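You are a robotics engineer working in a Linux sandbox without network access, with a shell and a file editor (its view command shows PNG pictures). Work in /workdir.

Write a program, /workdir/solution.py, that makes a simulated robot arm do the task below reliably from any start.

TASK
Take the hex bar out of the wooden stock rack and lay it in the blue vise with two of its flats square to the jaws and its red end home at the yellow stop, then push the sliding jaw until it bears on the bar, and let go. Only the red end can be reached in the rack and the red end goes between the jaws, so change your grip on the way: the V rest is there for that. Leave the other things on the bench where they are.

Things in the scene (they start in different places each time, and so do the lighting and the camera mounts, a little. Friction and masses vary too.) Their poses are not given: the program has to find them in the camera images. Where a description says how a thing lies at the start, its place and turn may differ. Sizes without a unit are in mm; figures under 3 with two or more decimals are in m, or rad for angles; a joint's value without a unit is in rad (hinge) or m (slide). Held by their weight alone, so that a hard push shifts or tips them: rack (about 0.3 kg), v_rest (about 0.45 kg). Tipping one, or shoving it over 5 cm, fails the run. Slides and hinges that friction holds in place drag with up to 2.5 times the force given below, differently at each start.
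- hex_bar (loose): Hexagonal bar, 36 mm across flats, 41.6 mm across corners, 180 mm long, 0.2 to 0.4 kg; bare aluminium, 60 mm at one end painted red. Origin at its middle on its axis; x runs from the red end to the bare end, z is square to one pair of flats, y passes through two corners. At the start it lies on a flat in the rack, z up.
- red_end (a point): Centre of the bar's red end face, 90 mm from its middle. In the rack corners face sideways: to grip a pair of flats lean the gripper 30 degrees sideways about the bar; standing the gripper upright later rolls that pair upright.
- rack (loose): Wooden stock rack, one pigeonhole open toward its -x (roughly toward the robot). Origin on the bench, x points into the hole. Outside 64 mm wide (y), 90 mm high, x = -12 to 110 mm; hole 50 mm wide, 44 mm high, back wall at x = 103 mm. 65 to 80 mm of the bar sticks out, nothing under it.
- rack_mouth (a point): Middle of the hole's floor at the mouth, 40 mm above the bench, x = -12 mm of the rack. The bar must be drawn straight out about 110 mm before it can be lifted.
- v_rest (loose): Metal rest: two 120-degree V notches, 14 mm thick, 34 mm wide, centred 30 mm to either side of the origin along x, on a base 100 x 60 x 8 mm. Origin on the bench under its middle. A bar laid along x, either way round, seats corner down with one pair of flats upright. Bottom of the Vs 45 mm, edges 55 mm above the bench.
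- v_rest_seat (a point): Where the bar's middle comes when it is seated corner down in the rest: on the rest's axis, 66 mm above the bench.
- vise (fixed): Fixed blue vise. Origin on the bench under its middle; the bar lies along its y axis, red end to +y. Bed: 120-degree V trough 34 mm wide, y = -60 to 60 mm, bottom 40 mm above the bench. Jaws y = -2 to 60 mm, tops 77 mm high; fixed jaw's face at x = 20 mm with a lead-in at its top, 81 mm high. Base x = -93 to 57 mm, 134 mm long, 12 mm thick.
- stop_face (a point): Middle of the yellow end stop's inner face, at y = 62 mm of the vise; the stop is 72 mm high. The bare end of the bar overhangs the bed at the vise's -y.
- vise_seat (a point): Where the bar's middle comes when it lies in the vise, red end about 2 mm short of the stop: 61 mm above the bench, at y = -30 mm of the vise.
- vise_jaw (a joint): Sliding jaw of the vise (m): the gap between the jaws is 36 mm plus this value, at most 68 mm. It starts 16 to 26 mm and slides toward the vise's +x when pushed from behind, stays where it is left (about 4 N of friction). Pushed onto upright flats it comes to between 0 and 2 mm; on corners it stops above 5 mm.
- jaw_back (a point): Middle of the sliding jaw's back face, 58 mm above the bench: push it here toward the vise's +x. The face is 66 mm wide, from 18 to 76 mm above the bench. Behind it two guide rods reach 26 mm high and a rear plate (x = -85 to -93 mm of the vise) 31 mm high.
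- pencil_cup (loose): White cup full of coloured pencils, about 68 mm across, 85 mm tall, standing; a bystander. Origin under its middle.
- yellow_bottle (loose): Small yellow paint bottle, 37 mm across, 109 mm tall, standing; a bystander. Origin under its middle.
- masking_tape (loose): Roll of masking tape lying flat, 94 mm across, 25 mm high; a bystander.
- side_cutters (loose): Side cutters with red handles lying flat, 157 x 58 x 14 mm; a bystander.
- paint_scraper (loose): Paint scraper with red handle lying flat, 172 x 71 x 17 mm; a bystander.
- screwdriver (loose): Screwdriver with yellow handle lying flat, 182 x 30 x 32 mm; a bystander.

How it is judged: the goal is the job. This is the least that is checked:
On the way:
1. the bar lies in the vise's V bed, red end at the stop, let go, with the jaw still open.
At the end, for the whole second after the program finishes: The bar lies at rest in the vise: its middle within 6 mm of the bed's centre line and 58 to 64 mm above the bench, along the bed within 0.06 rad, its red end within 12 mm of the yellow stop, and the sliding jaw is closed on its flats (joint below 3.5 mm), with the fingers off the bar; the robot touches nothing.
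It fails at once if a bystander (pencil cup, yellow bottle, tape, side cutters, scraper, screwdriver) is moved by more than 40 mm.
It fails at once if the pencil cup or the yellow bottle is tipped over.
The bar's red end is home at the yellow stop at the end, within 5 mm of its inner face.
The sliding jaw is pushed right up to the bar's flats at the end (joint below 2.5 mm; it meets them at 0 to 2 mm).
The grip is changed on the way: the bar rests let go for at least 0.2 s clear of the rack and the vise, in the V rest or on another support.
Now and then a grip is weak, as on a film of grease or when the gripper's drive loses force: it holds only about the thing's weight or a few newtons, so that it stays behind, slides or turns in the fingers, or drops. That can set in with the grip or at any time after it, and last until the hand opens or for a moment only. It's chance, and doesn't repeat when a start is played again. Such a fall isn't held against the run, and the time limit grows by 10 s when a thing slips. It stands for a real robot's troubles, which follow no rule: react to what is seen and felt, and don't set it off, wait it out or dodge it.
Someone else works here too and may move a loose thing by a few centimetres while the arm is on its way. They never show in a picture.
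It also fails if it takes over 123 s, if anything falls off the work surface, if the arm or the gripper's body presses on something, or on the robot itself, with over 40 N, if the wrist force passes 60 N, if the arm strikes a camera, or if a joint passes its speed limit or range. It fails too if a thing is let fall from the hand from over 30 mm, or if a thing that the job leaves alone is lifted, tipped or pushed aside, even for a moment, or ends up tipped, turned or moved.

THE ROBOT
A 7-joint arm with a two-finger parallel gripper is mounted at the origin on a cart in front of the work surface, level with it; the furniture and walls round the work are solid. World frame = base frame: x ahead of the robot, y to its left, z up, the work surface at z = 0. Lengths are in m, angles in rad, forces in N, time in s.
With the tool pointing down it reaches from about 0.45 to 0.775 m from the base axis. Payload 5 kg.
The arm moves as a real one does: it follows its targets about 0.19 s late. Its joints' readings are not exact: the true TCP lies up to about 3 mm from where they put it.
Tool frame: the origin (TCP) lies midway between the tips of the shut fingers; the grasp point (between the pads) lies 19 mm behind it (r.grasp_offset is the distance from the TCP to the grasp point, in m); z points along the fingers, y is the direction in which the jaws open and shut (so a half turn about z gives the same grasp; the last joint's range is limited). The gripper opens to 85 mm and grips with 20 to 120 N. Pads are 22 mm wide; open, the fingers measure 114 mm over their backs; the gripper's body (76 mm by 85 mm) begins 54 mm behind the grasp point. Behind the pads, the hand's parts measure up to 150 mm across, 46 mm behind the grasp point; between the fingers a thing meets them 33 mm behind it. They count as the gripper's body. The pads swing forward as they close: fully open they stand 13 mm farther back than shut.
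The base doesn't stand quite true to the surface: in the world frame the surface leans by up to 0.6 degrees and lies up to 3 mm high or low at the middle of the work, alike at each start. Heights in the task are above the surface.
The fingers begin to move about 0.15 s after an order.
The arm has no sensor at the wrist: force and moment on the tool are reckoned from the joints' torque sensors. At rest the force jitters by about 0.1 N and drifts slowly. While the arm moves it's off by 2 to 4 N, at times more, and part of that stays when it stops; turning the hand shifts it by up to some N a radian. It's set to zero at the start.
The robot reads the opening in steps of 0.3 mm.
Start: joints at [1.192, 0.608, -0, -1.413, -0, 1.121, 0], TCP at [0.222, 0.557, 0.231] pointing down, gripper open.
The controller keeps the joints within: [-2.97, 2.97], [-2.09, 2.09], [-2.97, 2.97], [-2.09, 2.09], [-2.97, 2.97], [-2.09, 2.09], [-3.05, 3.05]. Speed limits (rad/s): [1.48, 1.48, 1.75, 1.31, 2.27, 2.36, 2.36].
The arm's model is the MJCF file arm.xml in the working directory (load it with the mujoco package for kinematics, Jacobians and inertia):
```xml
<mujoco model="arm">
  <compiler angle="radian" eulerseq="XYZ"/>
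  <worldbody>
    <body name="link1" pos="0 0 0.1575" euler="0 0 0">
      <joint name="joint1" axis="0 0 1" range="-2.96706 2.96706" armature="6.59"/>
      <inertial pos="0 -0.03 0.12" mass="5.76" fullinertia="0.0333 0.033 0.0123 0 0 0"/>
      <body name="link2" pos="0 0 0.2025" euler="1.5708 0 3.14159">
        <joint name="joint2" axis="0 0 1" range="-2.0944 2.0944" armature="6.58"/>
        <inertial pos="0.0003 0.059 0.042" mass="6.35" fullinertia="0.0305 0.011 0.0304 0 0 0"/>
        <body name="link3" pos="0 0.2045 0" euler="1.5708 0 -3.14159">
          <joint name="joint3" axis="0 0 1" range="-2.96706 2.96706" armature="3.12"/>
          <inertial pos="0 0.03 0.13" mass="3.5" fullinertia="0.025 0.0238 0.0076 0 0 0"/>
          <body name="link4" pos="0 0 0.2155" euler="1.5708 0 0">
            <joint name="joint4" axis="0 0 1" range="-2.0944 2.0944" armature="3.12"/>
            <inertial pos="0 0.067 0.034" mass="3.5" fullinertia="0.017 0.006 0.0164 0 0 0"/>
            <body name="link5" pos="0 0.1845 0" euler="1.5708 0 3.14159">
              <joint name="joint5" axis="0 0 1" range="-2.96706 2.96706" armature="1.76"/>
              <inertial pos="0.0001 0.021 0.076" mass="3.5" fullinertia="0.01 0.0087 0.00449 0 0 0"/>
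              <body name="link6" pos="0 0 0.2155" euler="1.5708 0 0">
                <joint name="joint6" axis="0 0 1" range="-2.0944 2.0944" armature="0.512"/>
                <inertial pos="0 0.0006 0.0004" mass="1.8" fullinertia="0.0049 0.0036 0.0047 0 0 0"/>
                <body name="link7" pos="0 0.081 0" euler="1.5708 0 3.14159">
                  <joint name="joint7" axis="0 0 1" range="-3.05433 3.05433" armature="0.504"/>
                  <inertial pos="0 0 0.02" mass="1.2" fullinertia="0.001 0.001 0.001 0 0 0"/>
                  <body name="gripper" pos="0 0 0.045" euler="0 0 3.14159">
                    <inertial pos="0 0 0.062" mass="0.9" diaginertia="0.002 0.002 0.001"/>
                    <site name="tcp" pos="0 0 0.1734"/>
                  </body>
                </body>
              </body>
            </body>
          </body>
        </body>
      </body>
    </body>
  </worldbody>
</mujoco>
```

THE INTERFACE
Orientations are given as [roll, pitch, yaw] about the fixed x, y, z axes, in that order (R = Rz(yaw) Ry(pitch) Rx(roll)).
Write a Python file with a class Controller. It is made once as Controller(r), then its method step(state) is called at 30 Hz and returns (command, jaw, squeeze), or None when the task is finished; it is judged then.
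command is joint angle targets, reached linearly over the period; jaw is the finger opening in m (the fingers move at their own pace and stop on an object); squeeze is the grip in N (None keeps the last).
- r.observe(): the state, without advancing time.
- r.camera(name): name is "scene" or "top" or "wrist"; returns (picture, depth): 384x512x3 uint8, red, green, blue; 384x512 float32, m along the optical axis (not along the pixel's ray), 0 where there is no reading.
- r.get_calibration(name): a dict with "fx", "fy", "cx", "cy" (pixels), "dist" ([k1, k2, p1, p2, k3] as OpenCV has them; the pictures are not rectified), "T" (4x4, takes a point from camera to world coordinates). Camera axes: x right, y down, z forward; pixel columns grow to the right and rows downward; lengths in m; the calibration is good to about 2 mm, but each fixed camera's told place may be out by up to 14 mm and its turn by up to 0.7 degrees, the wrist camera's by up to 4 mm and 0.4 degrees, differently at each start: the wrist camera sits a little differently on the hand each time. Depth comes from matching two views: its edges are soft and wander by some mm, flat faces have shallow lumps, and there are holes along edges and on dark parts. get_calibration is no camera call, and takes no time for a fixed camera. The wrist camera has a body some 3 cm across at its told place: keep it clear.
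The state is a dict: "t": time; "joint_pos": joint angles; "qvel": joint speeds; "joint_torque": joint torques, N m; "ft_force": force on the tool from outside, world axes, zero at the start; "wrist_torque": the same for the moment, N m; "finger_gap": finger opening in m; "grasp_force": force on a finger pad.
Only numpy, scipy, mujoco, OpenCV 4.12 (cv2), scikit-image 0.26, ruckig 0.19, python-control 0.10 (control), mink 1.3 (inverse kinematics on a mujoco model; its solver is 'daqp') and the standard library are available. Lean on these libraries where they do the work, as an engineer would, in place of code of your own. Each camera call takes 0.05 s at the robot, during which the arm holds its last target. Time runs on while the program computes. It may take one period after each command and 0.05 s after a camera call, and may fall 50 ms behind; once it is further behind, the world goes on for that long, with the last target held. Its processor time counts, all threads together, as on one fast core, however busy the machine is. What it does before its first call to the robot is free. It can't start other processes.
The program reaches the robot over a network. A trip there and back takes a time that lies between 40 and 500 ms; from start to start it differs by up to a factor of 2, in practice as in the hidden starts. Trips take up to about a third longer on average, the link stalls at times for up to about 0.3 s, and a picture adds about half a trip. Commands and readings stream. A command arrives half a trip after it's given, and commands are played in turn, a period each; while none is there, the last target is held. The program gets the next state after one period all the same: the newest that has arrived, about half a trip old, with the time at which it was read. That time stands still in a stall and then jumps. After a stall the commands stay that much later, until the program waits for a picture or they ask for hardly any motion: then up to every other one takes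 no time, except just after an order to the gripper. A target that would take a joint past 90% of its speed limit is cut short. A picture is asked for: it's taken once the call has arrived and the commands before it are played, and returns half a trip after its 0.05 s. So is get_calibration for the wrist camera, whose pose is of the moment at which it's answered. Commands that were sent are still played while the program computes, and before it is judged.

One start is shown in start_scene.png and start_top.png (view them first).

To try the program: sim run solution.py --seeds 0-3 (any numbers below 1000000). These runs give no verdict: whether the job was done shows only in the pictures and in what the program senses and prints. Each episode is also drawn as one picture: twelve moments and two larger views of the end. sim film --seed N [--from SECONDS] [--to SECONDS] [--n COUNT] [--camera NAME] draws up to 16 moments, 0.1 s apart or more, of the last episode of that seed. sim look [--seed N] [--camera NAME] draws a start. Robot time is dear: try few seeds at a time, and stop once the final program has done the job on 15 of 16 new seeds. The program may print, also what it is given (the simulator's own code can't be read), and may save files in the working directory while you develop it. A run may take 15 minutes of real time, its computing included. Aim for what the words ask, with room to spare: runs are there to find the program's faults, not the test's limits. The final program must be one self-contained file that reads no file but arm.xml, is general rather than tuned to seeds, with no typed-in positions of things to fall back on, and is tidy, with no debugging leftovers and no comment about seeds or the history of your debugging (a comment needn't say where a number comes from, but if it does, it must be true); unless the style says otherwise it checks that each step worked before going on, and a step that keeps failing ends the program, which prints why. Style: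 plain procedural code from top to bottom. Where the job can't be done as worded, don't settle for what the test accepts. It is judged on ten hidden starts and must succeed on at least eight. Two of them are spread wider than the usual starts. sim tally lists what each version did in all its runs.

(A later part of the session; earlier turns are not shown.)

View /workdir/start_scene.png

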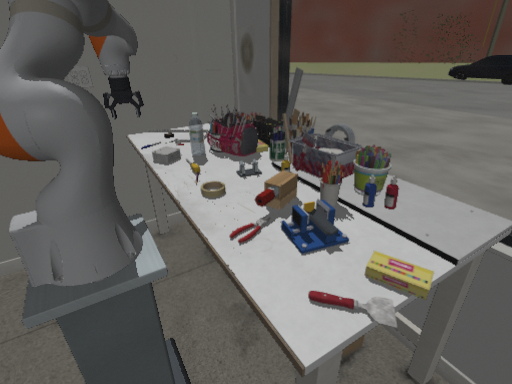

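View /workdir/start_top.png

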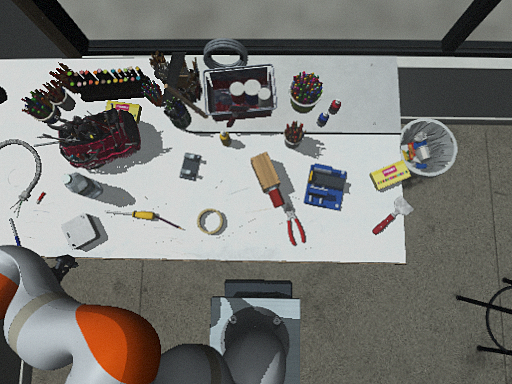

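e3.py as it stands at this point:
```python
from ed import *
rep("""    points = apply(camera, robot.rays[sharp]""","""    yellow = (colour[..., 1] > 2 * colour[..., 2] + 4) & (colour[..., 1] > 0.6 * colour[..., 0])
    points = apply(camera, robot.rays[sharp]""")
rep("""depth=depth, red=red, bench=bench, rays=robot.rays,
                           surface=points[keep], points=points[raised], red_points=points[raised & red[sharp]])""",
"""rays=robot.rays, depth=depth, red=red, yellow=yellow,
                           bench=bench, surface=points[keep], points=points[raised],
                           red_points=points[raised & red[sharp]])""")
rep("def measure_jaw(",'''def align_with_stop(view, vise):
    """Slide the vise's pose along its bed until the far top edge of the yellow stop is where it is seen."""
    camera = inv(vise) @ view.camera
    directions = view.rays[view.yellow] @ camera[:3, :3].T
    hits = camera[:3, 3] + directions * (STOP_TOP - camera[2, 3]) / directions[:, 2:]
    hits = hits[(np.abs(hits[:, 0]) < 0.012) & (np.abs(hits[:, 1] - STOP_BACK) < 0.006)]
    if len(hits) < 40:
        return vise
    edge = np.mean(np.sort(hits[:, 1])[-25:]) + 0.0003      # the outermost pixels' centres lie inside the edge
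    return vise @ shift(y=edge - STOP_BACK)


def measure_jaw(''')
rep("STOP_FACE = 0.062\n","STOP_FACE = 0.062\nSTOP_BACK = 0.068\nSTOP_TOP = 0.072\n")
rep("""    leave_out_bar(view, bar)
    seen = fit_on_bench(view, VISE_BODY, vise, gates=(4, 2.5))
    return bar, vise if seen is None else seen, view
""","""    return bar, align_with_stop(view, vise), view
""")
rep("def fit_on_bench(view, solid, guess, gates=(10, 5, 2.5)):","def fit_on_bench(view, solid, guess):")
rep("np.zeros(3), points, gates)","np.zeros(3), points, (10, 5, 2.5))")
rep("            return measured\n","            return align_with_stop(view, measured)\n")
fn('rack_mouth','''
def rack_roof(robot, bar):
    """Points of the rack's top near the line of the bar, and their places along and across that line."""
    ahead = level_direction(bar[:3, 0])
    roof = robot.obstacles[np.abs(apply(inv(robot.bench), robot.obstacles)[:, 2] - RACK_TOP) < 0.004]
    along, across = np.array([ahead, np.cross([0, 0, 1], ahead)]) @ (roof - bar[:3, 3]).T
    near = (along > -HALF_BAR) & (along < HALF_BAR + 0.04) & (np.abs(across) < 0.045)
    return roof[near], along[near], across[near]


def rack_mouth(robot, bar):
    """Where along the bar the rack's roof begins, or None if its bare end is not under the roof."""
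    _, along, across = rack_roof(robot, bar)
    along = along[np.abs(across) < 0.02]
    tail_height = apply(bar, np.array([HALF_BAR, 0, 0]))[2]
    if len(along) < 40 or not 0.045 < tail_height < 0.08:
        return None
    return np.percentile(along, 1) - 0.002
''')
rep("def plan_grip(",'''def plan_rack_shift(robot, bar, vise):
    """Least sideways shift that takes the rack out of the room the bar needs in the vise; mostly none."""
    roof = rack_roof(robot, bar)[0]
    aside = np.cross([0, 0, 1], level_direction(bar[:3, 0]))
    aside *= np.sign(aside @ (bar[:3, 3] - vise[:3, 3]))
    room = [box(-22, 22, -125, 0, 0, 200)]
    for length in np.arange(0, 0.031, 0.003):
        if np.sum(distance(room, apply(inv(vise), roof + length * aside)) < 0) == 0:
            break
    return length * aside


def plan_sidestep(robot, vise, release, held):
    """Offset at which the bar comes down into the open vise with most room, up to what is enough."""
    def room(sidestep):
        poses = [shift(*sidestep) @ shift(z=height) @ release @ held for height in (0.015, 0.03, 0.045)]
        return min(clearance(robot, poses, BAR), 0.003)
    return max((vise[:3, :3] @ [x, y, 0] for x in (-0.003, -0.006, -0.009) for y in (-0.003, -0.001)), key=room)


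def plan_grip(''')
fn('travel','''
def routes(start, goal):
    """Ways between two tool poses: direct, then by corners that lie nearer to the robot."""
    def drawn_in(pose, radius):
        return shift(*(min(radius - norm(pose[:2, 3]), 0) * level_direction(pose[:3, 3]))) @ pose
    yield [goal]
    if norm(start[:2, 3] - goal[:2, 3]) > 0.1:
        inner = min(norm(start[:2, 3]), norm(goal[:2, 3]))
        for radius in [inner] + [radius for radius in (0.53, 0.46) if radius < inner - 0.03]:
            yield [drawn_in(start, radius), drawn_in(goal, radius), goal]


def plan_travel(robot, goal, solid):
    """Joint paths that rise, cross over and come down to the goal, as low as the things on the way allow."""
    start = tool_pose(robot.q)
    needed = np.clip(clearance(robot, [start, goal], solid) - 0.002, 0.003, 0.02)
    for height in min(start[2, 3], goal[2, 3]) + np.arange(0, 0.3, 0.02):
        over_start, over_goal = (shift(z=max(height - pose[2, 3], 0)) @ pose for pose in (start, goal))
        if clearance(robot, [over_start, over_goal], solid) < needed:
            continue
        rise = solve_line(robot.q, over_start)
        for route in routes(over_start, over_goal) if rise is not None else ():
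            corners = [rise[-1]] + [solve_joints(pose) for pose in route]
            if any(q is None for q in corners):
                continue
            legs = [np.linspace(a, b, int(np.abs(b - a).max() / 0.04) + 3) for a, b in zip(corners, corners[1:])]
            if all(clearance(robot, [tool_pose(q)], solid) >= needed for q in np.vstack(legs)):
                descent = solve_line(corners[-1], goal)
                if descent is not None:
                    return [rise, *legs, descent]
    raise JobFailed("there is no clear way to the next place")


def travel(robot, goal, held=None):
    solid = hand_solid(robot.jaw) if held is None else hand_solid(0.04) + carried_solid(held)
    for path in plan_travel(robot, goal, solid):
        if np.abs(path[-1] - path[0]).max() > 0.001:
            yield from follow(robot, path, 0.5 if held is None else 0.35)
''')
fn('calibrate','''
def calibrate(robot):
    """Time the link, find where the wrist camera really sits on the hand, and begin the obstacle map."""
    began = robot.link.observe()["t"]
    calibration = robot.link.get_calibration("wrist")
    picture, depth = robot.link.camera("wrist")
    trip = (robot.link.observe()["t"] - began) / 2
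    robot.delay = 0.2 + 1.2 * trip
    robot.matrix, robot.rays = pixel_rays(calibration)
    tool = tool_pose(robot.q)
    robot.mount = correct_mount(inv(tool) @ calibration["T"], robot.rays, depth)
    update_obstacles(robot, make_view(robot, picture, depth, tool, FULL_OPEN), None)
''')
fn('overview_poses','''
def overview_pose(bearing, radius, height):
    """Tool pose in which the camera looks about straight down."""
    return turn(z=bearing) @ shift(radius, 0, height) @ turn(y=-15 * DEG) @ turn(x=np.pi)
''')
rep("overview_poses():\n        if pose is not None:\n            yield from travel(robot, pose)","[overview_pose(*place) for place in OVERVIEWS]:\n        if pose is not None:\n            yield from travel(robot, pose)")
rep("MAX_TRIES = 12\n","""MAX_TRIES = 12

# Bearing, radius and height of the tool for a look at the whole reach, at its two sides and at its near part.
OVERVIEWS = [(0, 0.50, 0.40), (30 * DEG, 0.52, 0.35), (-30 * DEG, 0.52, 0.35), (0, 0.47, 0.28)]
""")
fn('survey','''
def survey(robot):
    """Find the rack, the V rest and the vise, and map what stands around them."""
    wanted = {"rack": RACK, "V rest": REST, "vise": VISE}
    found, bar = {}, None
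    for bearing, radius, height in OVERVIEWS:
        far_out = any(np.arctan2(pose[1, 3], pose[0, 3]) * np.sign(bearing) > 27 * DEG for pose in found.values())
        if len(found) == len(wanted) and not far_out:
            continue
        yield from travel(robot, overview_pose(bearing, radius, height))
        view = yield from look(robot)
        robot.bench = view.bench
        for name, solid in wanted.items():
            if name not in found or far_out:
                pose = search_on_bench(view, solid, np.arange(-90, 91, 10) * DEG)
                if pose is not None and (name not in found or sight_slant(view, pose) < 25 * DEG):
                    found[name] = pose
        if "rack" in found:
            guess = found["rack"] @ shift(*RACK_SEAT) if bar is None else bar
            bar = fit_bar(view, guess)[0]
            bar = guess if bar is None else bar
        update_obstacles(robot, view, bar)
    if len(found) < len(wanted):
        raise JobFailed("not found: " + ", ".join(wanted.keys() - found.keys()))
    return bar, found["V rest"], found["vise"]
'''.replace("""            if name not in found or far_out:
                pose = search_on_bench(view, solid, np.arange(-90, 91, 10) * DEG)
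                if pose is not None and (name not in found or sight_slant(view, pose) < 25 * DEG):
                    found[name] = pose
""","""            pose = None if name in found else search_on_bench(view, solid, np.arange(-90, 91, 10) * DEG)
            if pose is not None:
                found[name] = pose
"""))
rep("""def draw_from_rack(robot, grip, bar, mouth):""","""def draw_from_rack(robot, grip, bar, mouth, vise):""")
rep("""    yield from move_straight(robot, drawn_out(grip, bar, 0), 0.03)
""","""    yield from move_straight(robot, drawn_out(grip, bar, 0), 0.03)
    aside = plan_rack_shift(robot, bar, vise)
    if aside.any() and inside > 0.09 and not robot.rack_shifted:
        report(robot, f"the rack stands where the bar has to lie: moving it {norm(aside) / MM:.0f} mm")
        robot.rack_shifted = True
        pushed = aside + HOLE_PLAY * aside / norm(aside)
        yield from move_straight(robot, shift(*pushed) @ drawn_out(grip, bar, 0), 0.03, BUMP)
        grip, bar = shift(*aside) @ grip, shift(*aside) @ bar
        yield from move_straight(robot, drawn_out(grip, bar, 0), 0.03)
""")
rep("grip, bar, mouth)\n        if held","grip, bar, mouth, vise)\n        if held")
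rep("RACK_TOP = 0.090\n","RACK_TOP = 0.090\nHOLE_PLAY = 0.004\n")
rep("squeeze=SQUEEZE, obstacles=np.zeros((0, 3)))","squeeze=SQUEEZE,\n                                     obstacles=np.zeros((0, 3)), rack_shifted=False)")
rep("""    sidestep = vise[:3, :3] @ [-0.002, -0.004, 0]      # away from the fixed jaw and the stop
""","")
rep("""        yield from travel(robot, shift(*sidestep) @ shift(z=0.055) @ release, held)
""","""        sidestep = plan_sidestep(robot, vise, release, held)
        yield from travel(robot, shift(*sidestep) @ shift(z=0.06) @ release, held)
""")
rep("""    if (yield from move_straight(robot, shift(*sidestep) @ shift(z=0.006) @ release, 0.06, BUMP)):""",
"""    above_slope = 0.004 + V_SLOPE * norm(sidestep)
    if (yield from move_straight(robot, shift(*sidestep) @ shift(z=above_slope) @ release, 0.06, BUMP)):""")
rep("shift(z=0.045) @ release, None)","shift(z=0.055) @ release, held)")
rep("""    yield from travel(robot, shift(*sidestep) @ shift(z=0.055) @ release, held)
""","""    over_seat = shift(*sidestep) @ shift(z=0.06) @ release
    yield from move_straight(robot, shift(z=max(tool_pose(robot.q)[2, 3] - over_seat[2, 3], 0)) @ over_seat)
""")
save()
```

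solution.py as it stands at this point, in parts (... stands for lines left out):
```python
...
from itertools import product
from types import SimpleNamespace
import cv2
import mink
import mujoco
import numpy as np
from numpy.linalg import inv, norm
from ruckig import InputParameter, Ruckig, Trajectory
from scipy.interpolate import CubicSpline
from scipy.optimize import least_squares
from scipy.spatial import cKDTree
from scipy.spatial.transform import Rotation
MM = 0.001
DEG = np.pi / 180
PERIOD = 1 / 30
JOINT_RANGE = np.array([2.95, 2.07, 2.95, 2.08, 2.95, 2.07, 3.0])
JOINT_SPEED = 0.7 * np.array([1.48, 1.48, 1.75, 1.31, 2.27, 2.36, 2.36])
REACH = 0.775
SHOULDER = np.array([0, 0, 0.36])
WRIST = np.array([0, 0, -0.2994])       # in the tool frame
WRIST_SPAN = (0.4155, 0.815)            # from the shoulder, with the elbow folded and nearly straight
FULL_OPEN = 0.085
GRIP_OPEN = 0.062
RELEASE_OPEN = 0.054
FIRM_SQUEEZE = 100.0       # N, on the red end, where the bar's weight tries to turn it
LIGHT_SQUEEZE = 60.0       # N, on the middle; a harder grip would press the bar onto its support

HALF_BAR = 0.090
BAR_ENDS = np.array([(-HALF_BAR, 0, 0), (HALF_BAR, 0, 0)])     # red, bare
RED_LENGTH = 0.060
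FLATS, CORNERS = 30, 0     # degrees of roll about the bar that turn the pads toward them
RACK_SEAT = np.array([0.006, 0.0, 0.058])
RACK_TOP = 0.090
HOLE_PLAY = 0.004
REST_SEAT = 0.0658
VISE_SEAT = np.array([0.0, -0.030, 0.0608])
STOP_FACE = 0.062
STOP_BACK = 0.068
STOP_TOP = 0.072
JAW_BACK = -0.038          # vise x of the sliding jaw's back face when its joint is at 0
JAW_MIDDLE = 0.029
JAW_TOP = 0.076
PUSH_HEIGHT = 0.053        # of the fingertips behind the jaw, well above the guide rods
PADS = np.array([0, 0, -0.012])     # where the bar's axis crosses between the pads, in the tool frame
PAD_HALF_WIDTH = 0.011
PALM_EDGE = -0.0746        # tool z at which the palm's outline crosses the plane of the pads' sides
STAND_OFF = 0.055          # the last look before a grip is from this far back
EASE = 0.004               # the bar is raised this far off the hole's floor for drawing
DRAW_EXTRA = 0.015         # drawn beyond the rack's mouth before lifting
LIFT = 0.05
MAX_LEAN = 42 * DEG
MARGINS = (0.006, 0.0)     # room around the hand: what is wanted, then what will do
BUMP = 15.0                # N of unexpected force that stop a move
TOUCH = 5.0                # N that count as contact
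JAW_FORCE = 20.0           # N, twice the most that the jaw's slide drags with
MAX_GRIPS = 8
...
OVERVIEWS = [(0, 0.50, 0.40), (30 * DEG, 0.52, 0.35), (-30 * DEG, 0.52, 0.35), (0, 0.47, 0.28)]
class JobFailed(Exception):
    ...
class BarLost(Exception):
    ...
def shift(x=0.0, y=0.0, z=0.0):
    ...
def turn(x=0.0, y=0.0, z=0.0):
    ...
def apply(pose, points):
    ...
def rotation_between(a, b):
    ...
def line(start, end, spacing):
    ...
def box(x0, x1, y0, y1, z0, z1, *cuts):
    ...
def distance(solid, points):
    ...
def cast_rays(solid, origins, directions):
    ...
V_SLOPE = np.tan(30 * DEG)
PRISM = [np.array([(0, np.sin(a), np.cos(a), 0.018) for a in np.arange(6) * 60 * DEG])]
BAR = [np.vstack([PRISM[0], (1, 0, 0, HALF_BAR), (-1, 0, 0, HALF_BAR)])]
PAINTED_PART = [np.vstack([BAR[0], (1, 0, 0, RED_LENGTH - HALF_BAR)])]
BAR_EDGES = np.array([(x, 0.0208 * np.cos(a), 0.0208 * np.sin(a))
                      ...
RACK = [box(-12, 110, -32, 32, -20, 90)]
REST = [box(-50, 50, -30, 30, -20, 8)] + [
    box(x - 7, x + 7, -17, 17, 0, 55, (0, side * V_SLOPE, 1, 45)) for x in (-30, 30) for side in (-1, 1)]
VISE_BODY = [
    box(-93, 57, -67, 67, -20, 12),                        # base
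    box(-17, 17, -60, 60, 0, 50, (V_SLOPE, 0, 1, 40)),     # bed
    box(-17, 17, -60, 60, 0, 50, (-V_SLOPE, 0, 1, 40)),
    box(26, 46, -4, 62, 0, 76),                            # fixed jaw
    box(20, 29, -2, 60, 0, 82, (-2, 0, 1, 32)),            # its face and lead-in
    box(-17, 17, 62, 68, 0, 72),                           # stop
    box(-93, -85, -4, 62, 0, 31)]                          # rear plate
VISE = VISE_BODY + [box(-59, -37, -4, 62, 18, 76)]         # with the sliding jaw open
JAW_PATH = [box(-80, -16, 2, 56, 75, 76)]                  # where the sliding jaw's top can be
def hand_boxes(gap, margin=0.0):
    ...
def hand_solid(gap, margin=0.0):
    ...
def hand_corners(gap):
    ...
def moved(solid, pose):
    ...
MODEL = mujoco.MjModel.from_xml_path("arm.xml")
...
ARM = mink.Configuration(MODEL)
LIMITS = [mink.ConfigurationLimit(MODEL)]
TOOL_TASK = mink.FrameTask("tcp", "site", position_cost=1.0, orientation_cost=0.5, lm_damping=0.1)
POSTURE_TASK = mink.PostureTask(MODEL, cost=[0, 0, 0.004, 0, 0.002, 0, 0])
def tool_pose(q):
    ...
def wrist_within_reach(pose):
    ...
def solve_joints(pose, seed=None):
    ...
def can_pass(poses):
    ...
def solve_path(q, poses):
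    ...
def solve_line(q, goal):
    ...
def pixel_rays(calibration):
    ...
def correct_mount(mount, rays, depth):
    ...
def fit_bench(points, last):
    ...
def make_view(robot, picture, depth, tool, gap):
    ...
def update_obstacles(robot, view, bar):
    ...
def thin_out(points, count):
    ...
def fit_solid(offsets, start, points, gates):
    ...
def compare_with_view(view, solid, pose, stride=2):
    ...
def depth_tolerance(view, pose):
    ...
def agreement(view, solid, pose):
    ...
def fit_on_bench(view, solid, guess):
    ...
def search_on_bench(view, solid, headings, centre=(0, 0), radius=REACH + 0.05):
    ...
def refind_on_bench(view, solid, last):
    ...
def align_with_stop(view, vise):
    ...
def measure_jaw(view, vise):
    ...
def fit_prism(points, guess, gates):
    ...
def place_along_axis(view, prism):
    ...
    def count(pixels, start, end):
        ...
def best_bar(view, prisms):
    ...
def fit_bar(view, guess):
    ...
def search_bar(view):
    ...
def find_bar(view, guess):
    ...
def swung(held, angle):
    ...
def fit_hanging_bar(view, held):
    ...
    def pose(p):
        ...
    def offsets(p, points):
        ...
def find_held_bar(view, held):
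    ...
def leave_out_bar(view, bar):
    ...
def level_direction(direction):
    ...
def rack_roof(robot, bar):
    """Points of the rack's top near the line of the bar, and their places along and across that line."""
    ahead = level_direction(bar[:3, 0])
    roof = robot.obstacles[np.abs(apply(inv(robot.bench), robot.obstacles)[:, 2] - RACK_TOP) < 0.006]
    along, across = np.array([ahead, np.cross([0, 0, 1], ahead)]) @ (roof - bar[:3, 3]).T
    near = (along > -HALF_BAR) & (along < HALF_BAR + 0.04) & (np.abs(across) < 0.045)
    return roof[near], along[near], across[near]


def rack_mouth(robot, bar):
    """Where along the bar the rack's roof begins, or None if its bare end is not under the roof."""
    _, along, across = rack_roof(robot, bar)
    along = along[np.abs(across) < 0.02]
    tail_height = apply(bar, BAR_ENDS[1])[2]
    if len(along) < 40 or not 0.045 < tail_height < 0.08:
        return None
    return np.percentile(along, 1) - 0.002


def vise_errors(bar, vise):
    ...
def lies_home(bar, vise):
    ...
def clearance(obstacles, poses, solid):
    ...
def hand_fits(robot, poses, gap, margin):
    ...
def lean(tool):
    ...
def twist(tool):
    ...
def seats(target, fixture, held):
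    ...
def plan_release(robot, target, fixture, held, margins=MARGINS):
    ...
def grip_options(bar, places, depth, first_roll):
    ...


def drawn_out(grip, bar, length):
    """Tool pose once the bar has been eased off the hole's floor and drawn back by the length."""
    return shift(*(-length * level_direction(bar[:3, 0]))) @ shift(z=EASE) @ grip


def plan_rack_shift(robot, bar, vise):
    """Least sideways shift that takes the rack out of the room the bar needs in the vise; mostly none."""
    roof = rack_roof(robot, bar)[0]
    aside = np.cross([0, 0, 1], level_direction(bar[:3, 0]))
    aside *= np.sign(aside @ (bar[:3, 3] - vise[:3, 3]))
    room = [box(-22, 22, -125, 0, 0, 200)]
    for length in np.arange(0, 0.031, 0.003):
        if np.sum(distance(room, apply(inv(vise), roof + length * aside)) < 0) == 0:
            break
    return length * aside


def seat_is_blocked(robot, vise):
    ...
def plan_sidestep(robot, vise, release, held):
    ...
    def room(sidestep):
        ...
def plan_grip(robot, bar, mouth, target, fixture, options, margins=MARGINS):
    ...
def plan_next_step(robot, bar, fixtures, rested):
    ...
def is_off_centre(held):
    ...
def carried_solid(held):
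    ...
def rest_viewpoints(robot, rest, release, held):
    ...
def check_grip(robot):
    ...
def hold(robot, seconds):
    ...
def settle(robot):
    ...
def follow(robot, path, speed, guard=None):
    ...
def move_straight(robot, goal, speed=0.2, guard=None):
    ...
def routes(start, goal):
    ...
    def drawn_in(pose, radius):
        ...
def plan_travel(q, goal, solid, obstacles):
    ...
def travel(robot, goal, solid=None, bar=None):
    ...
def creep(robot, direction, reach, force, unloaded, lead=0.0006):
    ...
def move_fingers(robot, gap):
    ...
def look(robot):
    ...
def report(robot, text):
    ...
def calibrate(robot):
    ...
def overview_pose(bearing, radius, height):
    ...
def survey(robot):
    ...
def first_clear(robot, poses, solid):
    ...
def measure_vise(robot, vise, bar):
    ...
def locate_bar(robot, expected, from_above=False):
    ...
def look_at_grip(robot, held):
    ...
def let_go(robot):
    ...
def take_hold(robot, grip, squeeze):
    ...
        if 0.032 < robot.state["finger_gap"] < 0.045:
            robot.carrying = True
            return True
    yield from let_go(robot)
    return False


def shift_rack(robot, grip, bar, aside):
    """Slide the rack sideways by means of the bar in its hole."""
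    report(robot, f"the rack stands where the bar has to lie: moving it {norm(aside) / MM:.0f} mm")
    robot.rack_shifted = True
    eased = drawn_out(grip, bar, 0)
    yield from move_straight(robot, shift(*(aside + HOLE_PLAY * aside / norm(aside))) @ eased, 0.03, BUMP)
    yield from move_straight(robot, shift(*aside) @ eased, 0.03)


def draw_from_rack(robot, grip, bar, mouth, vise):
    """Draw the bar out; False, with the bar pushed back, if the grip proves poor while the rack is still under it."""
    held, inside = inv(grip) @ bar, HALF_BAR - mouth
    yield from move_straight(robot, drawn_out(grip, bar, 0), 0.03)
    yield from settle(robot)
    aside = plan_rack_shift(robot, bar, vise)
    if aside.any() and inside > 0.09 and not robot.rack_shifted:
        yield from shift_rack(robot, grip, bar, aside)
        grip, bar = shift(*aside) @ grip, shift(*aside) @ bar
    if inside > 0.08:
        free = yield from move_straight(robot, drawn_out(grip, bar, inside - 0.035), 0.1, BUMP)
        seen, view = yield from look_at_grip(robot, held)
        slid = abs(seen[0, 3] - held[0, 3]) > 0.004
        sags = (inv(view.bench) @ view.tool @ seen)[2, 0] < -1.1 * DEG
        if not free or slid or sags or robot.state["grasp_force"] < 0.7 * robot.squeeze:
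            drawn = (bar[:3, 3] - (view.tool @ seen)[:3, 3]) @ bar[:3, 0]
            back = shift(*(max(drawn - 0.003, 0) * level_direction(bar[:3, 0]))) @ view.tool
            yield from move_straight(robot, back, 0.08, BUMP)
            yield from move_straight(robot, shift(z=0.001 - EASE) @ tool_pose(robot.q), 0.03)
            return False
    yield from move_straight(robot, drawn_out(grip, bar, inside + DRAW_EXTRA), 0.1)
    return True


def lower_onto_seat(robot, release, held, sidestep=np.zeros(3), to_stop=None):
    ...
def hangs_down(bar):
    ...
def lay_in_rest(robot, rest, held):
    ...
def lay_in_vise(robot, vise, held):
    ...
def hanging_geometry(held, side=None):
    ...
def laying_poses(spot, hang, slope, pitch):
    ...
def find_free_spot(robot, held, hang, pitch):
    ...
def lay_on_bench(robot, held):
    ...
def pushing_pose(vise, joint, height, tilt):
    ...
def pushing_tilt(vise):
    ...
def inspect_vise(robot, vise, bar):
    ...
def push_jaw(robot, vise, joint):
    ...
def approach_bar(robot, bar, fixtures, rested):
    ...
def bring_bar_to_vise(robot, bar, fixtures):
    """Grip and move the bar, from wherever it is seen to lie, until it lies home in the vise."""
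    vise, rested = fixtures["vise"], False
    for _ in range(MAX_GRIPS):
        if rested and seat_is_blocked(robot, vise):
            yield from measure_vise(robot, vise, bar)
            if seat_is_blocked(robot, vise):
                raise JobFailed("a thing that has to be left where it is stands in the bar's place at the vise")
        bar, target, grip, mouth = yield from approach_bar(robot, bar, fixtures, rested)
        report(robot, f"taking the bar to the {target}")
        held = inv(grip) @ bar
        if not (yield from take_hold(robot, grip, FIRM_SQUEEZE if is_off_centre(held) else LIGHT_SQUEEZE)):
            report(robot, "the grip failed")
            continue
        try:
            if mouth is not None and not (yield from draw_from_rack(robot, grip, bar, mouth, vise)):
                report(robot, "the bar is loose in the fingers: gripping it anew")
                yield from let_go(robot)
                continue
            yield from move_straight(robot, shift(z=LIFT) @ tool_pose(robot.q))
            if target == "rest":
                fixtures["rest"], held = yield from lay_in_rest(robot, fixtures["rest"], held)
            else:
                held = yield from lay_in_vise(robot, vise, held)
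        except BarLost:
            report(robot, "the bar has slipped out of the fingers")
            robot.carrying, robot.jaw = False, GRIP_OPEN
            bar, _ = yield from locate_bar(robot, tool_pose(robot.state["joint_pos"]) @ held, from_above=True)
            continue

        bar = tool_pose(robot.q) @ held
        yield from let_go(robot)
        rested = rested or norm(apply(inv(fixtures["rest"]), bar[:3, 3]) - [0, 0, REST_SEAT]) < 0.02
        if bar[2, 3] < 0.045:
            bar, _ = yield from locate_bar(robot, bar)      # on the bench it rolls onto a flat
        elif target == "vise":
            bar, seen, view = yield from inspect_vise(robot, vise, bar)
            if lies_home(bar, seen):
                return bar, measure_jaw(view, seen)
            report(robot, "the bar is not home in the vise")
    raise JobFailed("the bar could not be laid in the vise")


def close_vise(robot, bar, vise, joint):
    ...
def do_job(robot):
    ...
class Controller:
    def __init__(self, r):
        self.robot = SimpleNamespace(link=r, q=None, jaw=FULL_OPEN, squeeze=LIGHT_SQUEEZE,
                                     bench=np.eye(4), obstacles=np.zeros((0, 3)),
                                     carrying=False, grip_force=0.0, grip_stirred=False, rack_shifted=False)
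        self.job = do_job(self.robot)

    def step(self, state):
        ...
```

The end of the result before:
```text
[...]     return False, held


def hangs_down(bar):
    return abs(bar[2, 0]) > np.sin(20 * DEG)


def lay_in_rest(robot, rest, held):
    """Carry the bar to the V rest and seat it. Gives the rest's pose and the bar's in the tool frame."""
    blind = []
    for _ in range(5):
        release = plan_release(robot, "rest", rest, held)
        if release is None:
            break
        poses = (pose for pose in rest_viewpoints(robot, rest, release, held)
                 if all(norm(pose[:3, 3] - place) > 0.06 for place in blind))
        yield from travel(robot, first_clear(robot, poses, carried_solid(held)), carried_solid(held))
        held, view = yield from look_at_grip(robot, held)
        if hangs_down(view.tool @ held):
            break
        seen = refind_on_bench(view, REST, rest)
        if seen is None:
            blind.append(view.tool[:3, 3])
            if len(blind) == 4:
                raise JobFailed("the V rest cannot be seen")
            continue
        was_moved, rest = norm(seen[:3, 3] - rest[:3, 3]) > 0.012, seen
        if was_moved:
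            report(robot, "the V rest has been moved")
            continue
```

```bash
cd /workdir && cp solution.py d/before_noshift.py && python - <<'E'
import re
s=open('solution.py').read()
def cut(name):
    global s
    m=re.search(r'^def %s\(.*?(?=^def |^# ---)'%name,s,re.S|re.M); s=s[:m.start()]+s[m.end():]
def rep(a,b):
    global s
    assert s.count(a)==1,(a,s.count(a)); s=s.replace(a,b)
cut('plan_rack_shift'); cut('shift_rack'); cut('rack_roof')
rep('''    aside = plan_rack_shift(robot, bar, vise)
    if aside.any() and inside > 0.09 and not robot.rack_shifted:
        yield from shift_rack(robot, grip, bar, aside)
        grip, bar = shift(*aside) @ grip, shift(*aside) @ bar
''','')
rep('def draw_from_rack(robot, grip, bar, mouth, vise)','def draw_from_rack(robot, grip, bar, mouth)')
rep('draw_from_rack(robot, grip, bar, mouth, vise)','draw_from_rack(robot, grip, bar, mouth)')
rep(', rack_shifted=False','')
rep('HOLE_PLAY = 0.004\n','')
rep('''    _, along, across = rack_roof(robot, bar)
    along = along[np.abs(across) < 0.02]
''','''    ahead = level_direction(bar[:3, 0])
    roof = robot.obstacles[np.abs(apply(inv(robot.bench), robot.obstacles)[:, 2] - RACK_TOP) < 0.006]
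    along, across = np.array([ahead, np.cross([0, 0, 1], ahead)]) @ (roof - bar[:3, 3]).T
    along = along[(along > -HALF_BAR) & (along < HALF_BAR + 0.04) & (np.abs(across) < 0.02)]
''')
open('solution.py','w').write(s)
E
grep -n "rack_roof\|shift_rack\|HOLE_PLAY" solution.py; sim run solution.py --seeds 1; sim run solution.py --seeds 17; sim tally | tail -3; ls pics | tail
```

```text
seed 1: ran (69.81 s, 2.74 s of it while the program computed)
  peaks (forces smoothed over 0.04 s; joint_speed as a share of its limit): {'wrist_N': 29.63, 'joint_speed': 0.7}
  printed:
      9.4 s  taking the bar to the rest
     39.0 s  taking the bar to the vise
     68.2 s  jaw at 0.2 mm, red end 0.4 mm from the stop
     68.2 s  done
seed 1 drawn, picture: /workdir/pics/film_36_1.png
1 run
seed 17: ran (37.3 s, 1.77 s of it while the program computed)
  peaks (forces smoothed over 0.04 s; joint_speed as a share of its limit): {'wrist_N': 14.16, 'joint_speed': 0.7}
  printed:
     13.3 s  taking the bar to the rest
     35.8 s  stopped: a thing that has to be left where it is stands in the bar's place at the vise
seed 17 drawn, picture: /workdir/pics/film_37_17.png
1 run
version 12, dev.py: 1 runs, on seeds 49; peak wrist force 30 N, highest fall 0 mm, largest shift of a thing to be left alone 0 mm
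version 13, dev.py: 2 runs, on seeds 25-26; peak wrist force 22 N, highest fall 0 mm, largest shift of a thing to be left alone 1 mm
version 14, solution.py as it stands: 2 runs, on seeds 1,17; peak wrist force 30 N, highest fall 0 mm, largest shift of a thing to be left alone 4 mm
look_57.png
look_6.png
look_7.png
look_8.png
look_9.png
part_0_1.png
part_1_1.png
part_2_21.png
part_3_49.png
part_4_49.png
```

View /workdir/pics/film_36_1.png

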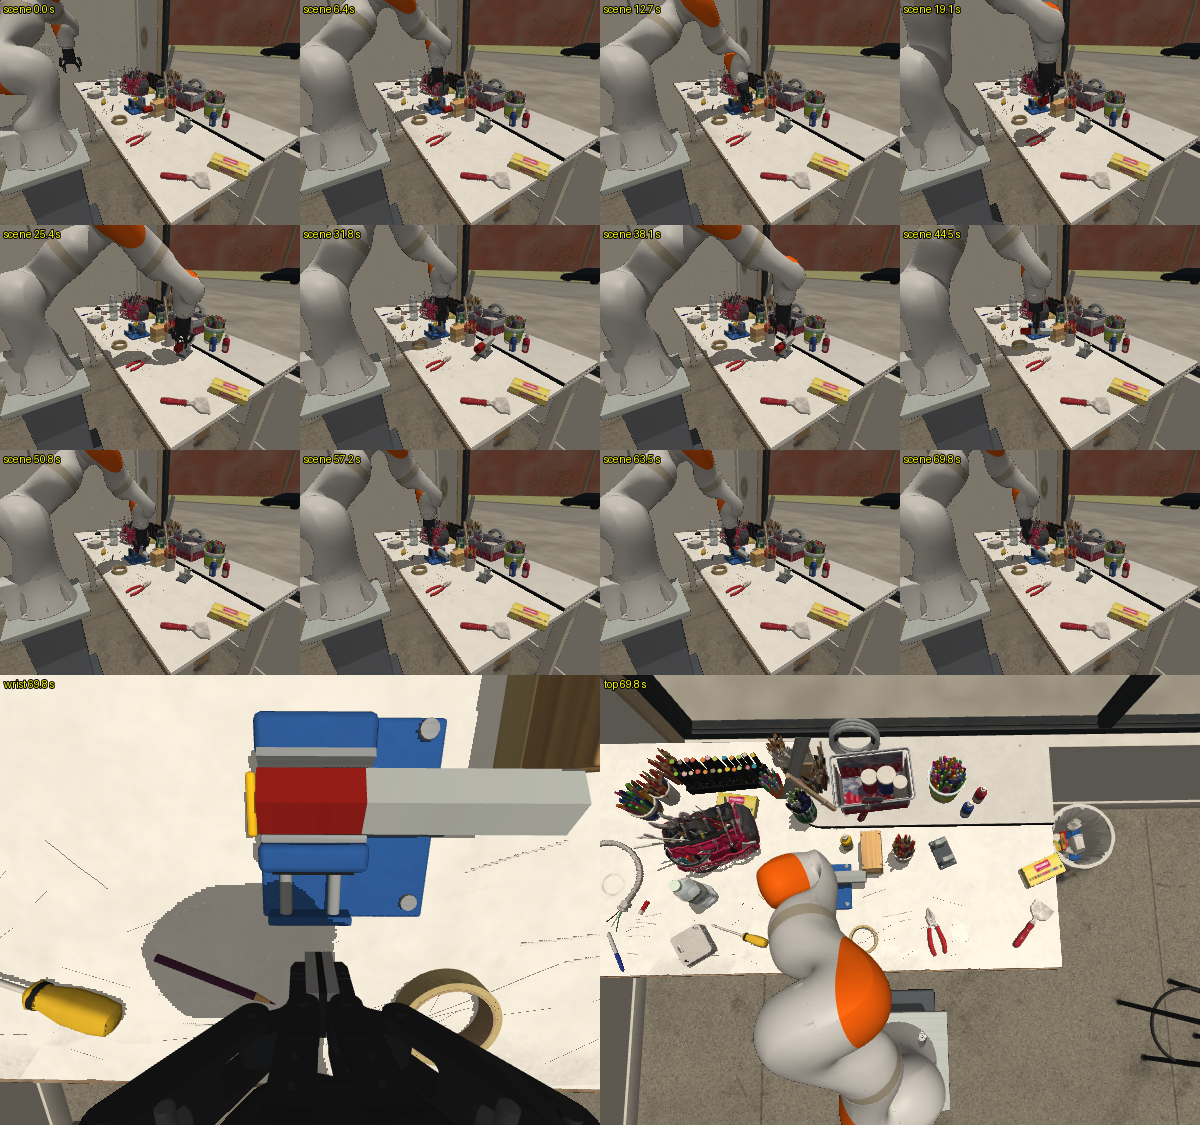

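```bash
cd /workdir && sim run solution.py --seeds 100-103; sim tally | tail -1
```

```text
seed 100: ran (71.33 s, 2.47 s of it while the program computed)
  peaks (forces smoothed over 0.04 s; joint_speed as a share of its limit): {'wrist_N': 32.78, 'joint_speed': 0.69}
  printed:
     14.2 s  taking the bar to the rest
     37.1 s  taking the bar to the vise
     69.8 s  jaw at 0.0 mm, red end 0.1 mm from the stop
     69.8 s  done
seed 101: ran (67.74 s, 2.04 s of it while the program computed)
  peaks (forces smoothed over 0.04 s; joint_speed as a share of its limit): {'wrist_N': 29.91, 'joint_speed': 0.7}
  printed:
     12.7 s  taking the bar to the rest
     34.1 s  taking the bar to the vise
     66.1 s  jaw at 0.0 mm, red end 0.5 mm from the stop
     66.1 s  done
seed 102: ran (66.71 s, 2.21 s of it while the program computed)
  peaks (forces smoothed over 0.04 s; joint_speed as a share of its limit): {'wrist_N': 32.69, 'joint_speed': 0.7}
  printed:
     12.6 s  taking the bar to the rest
     33.6 s  taking the bar to the vise
     65.2 s  jaw at -0.4 mm, red end 0.7 mm from the stop
     65.2 s  done
seed 103: ran (70.68 s, 2.17 s of it while the program computed)
  peaks (forces smoothed over 0.04 s; joint_speed as a share of its limit): {'wrist_N': 35.97, 'joint_speed': 0.7}
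  printed:
     12.5 s  taking the bar to the rest
     35.7 s  taking the bar to the vise
     69.0 s  jaw at -0.4 mm, red end 0.3 mm from the stop
     69.0 s  done
seed 100 drawn, picture: /workdir/pics/film_41_100.png
seed 101 drawn, picture: /workdir/pics/film_41_101.png
seed 102 drawn, picture: /workdir/pics/film_41_102.png
seed 103 drawn, picture: /workdir/pics/film_41_103.png
4 run
version 14, solution.py as it stands: 6 runs, on seeds 1,17,100-103; peak wrist force 36 N, highest fall 0 mm, largest shift of a thing to be left alone 4 mm
```

```bash
cd /workdir && sim run solution.py --seeds 104-109; sim tally | tail -1
```

```text
seed 104: ran (65.06 s, 2.19 s of it while the program computed)
  peaks (forces smoothed over 0.04 s; joint_speed as a share of its limit): {'wrist_N': 33.87, 'joint_speed': 0.7}
  printed:
     10.6 s  taking the bar to the rest
     33.2 s  taking the bar to the vise
     63.5 s  jaw at -0.2 mm, red end 0.4 mm from the stop
     63.5 s  done
seed 105: ran (62.75 s, 1.82 s of it while the program computed)
  peaks (forces smoothed over 0.04 s; joint_speed as a share of its limit): {'wrist_N': 30.81, 'joint_speed': 0.7}
  printed:
     11.1 s  taking the bar to the rest
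     30.9 s  taking the bar to the vise
     61.2 s  jaw at -0.4 mm, red end 0.5 mm from the stop
     61.2 s  done
seed 106: ran (78.05 s, 2.54 s of it while the program computed)
  peaks (forces smoothed over 0.04 s; joint_speed as a share of its limit): {'wrist_N': 30.47, 'joint_speed': 0.7}
  printed:
     14.4 s  taking the bar to the rest
     21.0 s  the bar is loose in the fingers: gripping it anew
     23.7 s  taking the bar to the rest
     44.8 s  taking the bar to the vise
     76.4 s  jaw at 0.8 mm, red end 0.5 mm from the stop
     76.4 s  done
seed 107: ran (62.13 s, 2.23 s of it while the program computed)
  peaks (forces smoothed over 0.04 s; joint_speed as a share of its limit): {'wrist_N': 28.3, 'joint_speed': 0.7}
  printed:
     13.0 s  taking the bar to the rest
     31.8 s  taking the bar to the vise
     60.5 s  jaw at 0.0 mm, red end 0.4 mm from the stop
     60.5 s  done
seed 108: ran (70.31 s, 2.14 s of it while the program computed)
  peaks (forces smoothed over 0.04 s; joint_speed as a share of its limit): {'wrist_N': 31.3, 'joint_speed': 0.7}
  printed:
     14.9 s  taking the bar to the rest
     35.8 s  taking the bar to the vise
     68.5 s  jaw at 0.0 mm, red end 0.3 mm from the stop
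     68.5 s  done
seed 109: ran (85.43 s, 3.01 s of it while the program computed)
  peaks (forces smoothed over 0.04 s; joint_speed as a share of its limit): {'wrist_N': 27.35, 'joint_speed': 0.7}
  printed:
     18.1 s  taking the bar to the rest
     25.4 s  the bar is loose in the fingers: gripping it anew
     28.4 s  taking the bar to the rest
     50.6 s  taking the bar to the vise
     83.7 s  jaw at -0.6 mm, red end 0.8 mm from the stop
     83.7 s  done
seed 104 drawn, picture: /workdir/pics/film_47_104.png
seed 105 drawn, picture: /workdir/pics/film_47_105.png
seed 106 drawn, picture: /workdir/pics/film_47_106.png
seed 107 drawn, picture: /workdir/pics/film_47_107.png
seed 108 drawn, picture: /workdir/pics/film_47_108.png
seed 109 drawn, picture: /workdir/pics/film_47_109.png
6 run
version 14, solution.py as it stands: 12 runs, on seeds 1,17,100-109; peak wrist force 36 N, highest fall 0 mm, largest shift of a thing to be left alone 4 mm
```

```bash
cd /workdir && sim run solution.py --seeds 110-115; sim tally | tail -1
```

```text
seed 110: ran (72.11 s, 2.8 s of it while the program computed)
  peaks (forces smoothed over 0.04 s; joint_speed as a share of its limit): {'wrist_N': 34.58, 'joint_speed': 0.7}
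  printed:
     14.1 s  taking the bar to the rest
     37.1 s  taking the bar to the vise
     70.5 s  jaw at -0.2 mm, red end 0.6 mm from the stop
     70.5 s  done
seed 111: ran (65.77 s, 2.52 s of it while the program computed)
  peaks (forces smoothed over 0.04 s; joint_speed as a share of its limit): {'wrist_N': 33.41, 'joint_speed': 0.7}
  printed:
     14.2 s  taking the bar to the rest
     34.7 s  taking the bar to the vise
     64.2 s  jaw at -0.2 mm, red end 0.4 mm from the stop
     64.2 s  done
seed 112: ran (65.13 s, 1.8 s of it while the program computed)
  peaks (forces smoothed over 0.04 s; joint_speed as a share of its limit): {'wrist_N': 26.37, 'joint_speed': 0.7}
  printed:
     10.7 s  taking the bar to the rest
     31.7 s  taking the bar to the vise
     63.5 s  jaw at 0.0 mm, red end 0.8 mm from the stop
     63.5 s  done
seed 113: ran (68.43 s, 2.48 s of it while the program computed)
  peaks (forces smoothed over 0.04 s; joint_speed as a share of its limit): {'wrist_N': 30.62, 'joint_speed': 0.7}
  printed:
      9.9 s  taking the bar to the rest
     16.5 s  the bar is loose in the fingers: gripping it anew
     18.9 s  taking the bar to the rest
     36.6 s  taking the bar to the vise
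     66.8 s  jaw at 0.0 mm, red end 0.8 mm from the stop
     66.8 s  done
seed 114: ran (62.23 s, 2.42 s of it while the program computed)
  peaks (forces smoothed over 0.04 s; joint_speed as a share of its limit): {'wrist_N': 30.52, 'joint_speed': 0.7}
  printed:
     12.8 s  taking the bar to the rest
     31.1 s  taking the bar to the vise
     60.5 s  jaw at 0.4 mm, red end 0.3 mm from the stop
     60.5 s  done
seed 115: ran (64.51 s, 1.84 s of it while the program computed)
  peaks (forces smoothed over 0.04 s; joint_speed as a share of its limit): {'wrist_N': 29.25, 'joint_speed': 0.7}
  printed:
     11.4 s  taking the bar to the rest
     31.2 s  taking the bar to the vise
     63.0 s  jaw at 0.4 mm, red end 0.8 mm from the stop
     63.0 s  done
seed 110 drawn, picture: /workdir/pics/film_53_110.png
seed 111 drawn, picture: /workdir/pics/film_53_111.png
seed 112 drawn, picture: /workdir/pics/film_53_112.png
seed 113 drawn, picture: /workdir/pics/film_53_113.png
seed 114 drawn, picture: /workdir/pics/film_53_114.png
seed 115 drawn, picture: /workdir/pics/film_53_115.png
6 run
version 14, solution.py as it stands: 18 runs, on seeds 1,17,100-115; peak wrist force 36 N, highest fall 0 mm, largest shift of a thing to be left alone 4 mm
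```

```bash
cd /workdir && python - <<'E'
import cv2,glob,numpy as np
t=[]
for s in range(100,116):
    im=cv2.imread(glob.glob(f'pics/film_*_{s}.png')[0])[675:,:600]
    im=cv2.resize(im,(440,330),interpolation=cv2.INTER_AREA); cv2.putText(im,str(s),(380,20),0,.7,(255,0,255),2); t.append(im)
cv2.imwrite('m.png',np.vstack([np.hstack(t[i:i+4]) for i in range(0,16,4)]))
E
```

View /workdir/m.png

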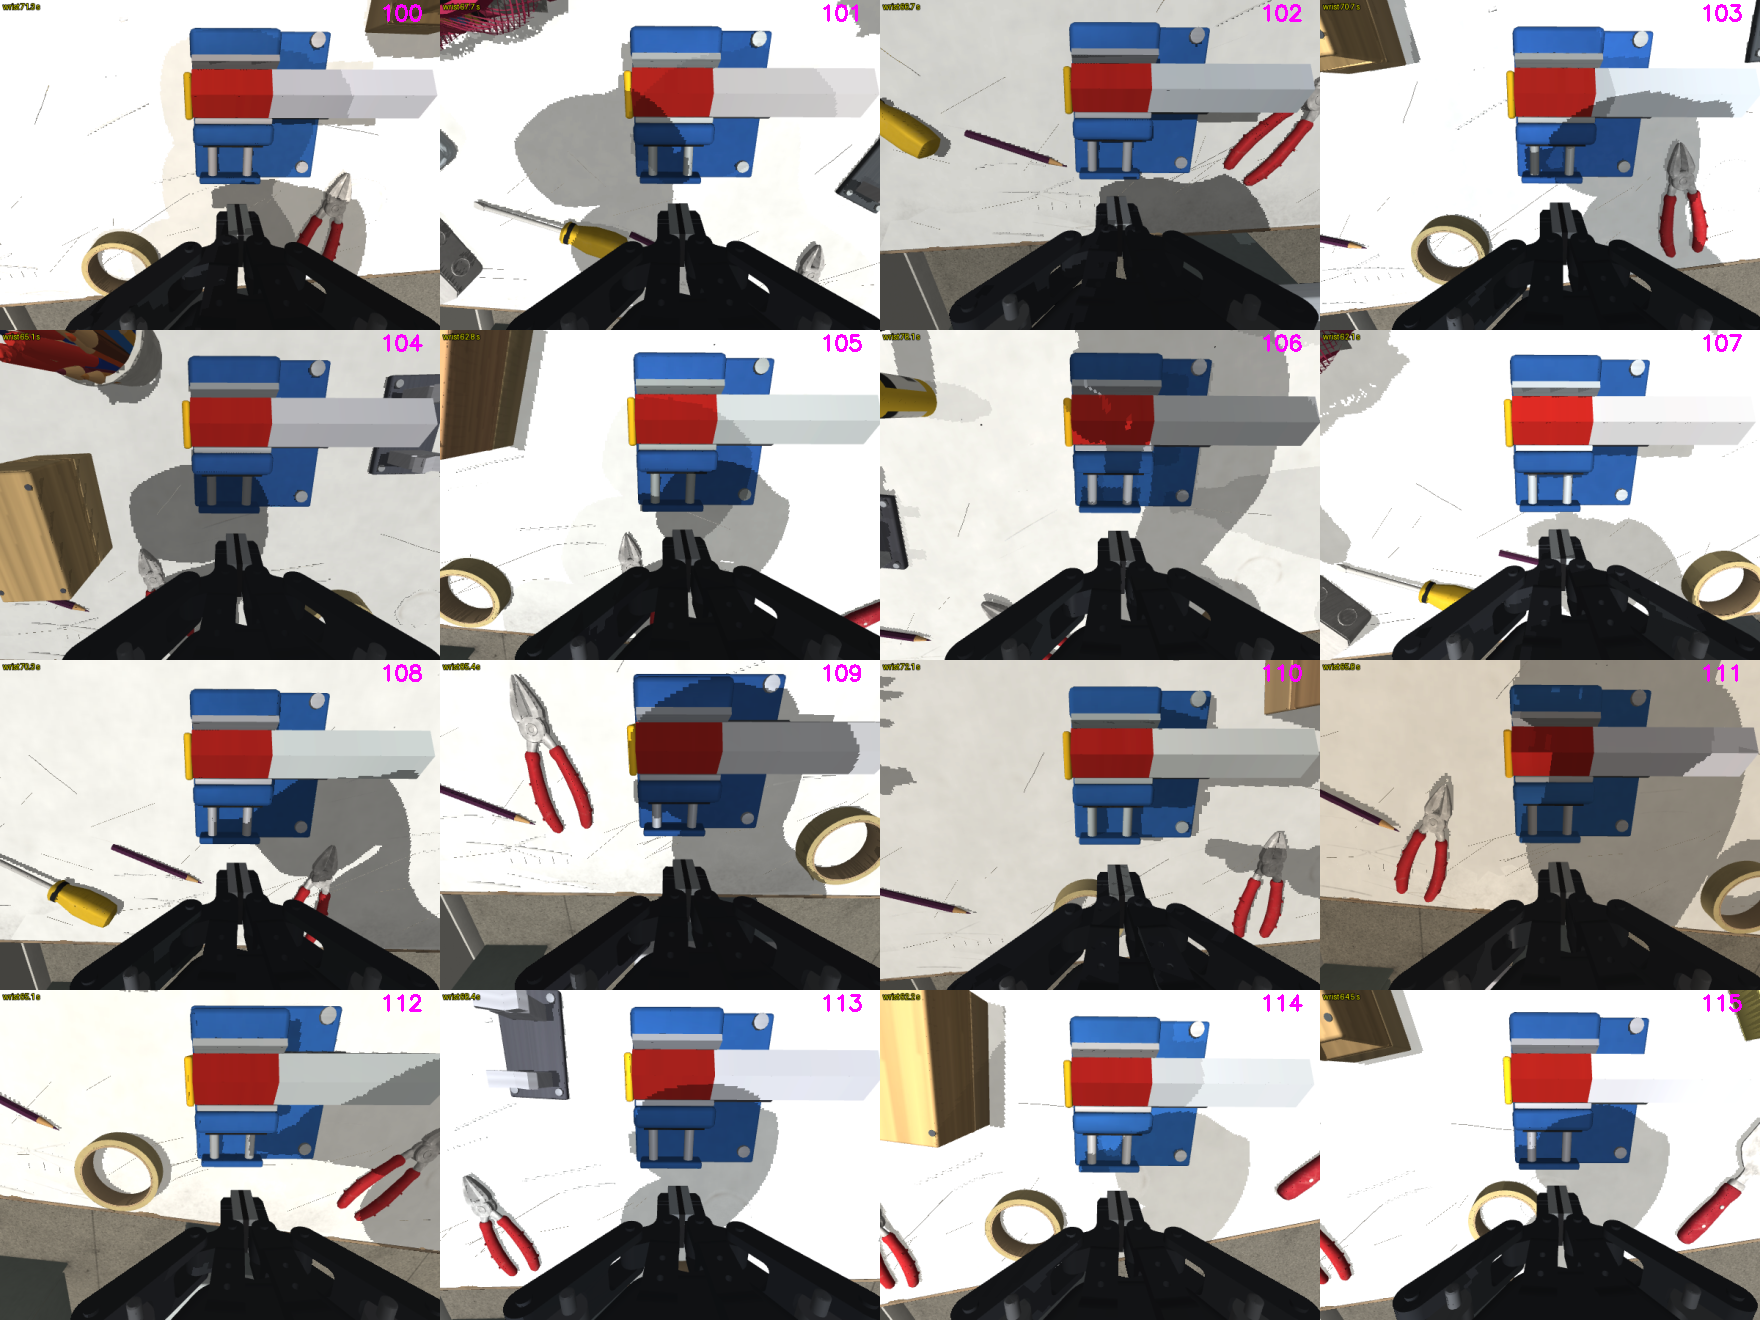

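```bash
cd /workdir && rm -rf d __pycache__ a.png a2.png m.png m2.png an*.py e[0-9]*.py ed.py t[0-9].py ld.py rd.py v.py probe.py dev.py rec.txt inj.txt l.txt && ls && grep -n -i "seed\b\|debug\|open(" solution.py | head -20; sim tally | tail -1
```

```text
arm.xml
pics
solution.py
start_scene.png
start_top.png
206:def solve_joints(pose, seed=None):
207:    """Joint angles for a tool pose, near the seed or else with the elbow up; None if out of reach."""
210:    if seed is None:
213:        seed = np.array([bearing, 0.7, 0, -1.5, 0, 0.94, np.clip(twist, -2.9, 2.9)])
214:    ARM.update(seed)
215:    POSTURE_TASK.set_target(seed)
521:        seed = red[np.argmax(cKDTree(red).query_ball_point(red, 0.02, return_length=True))]
522:        inside = norm(red - seed, axis=1) < 0.055
version 14, solution.py as it stands: 18 runs, on seeds 1,17,100-115; peak wrist force 36 N, highest fall 0 mm, largest shift of a thing to be left alone 4 mm
```

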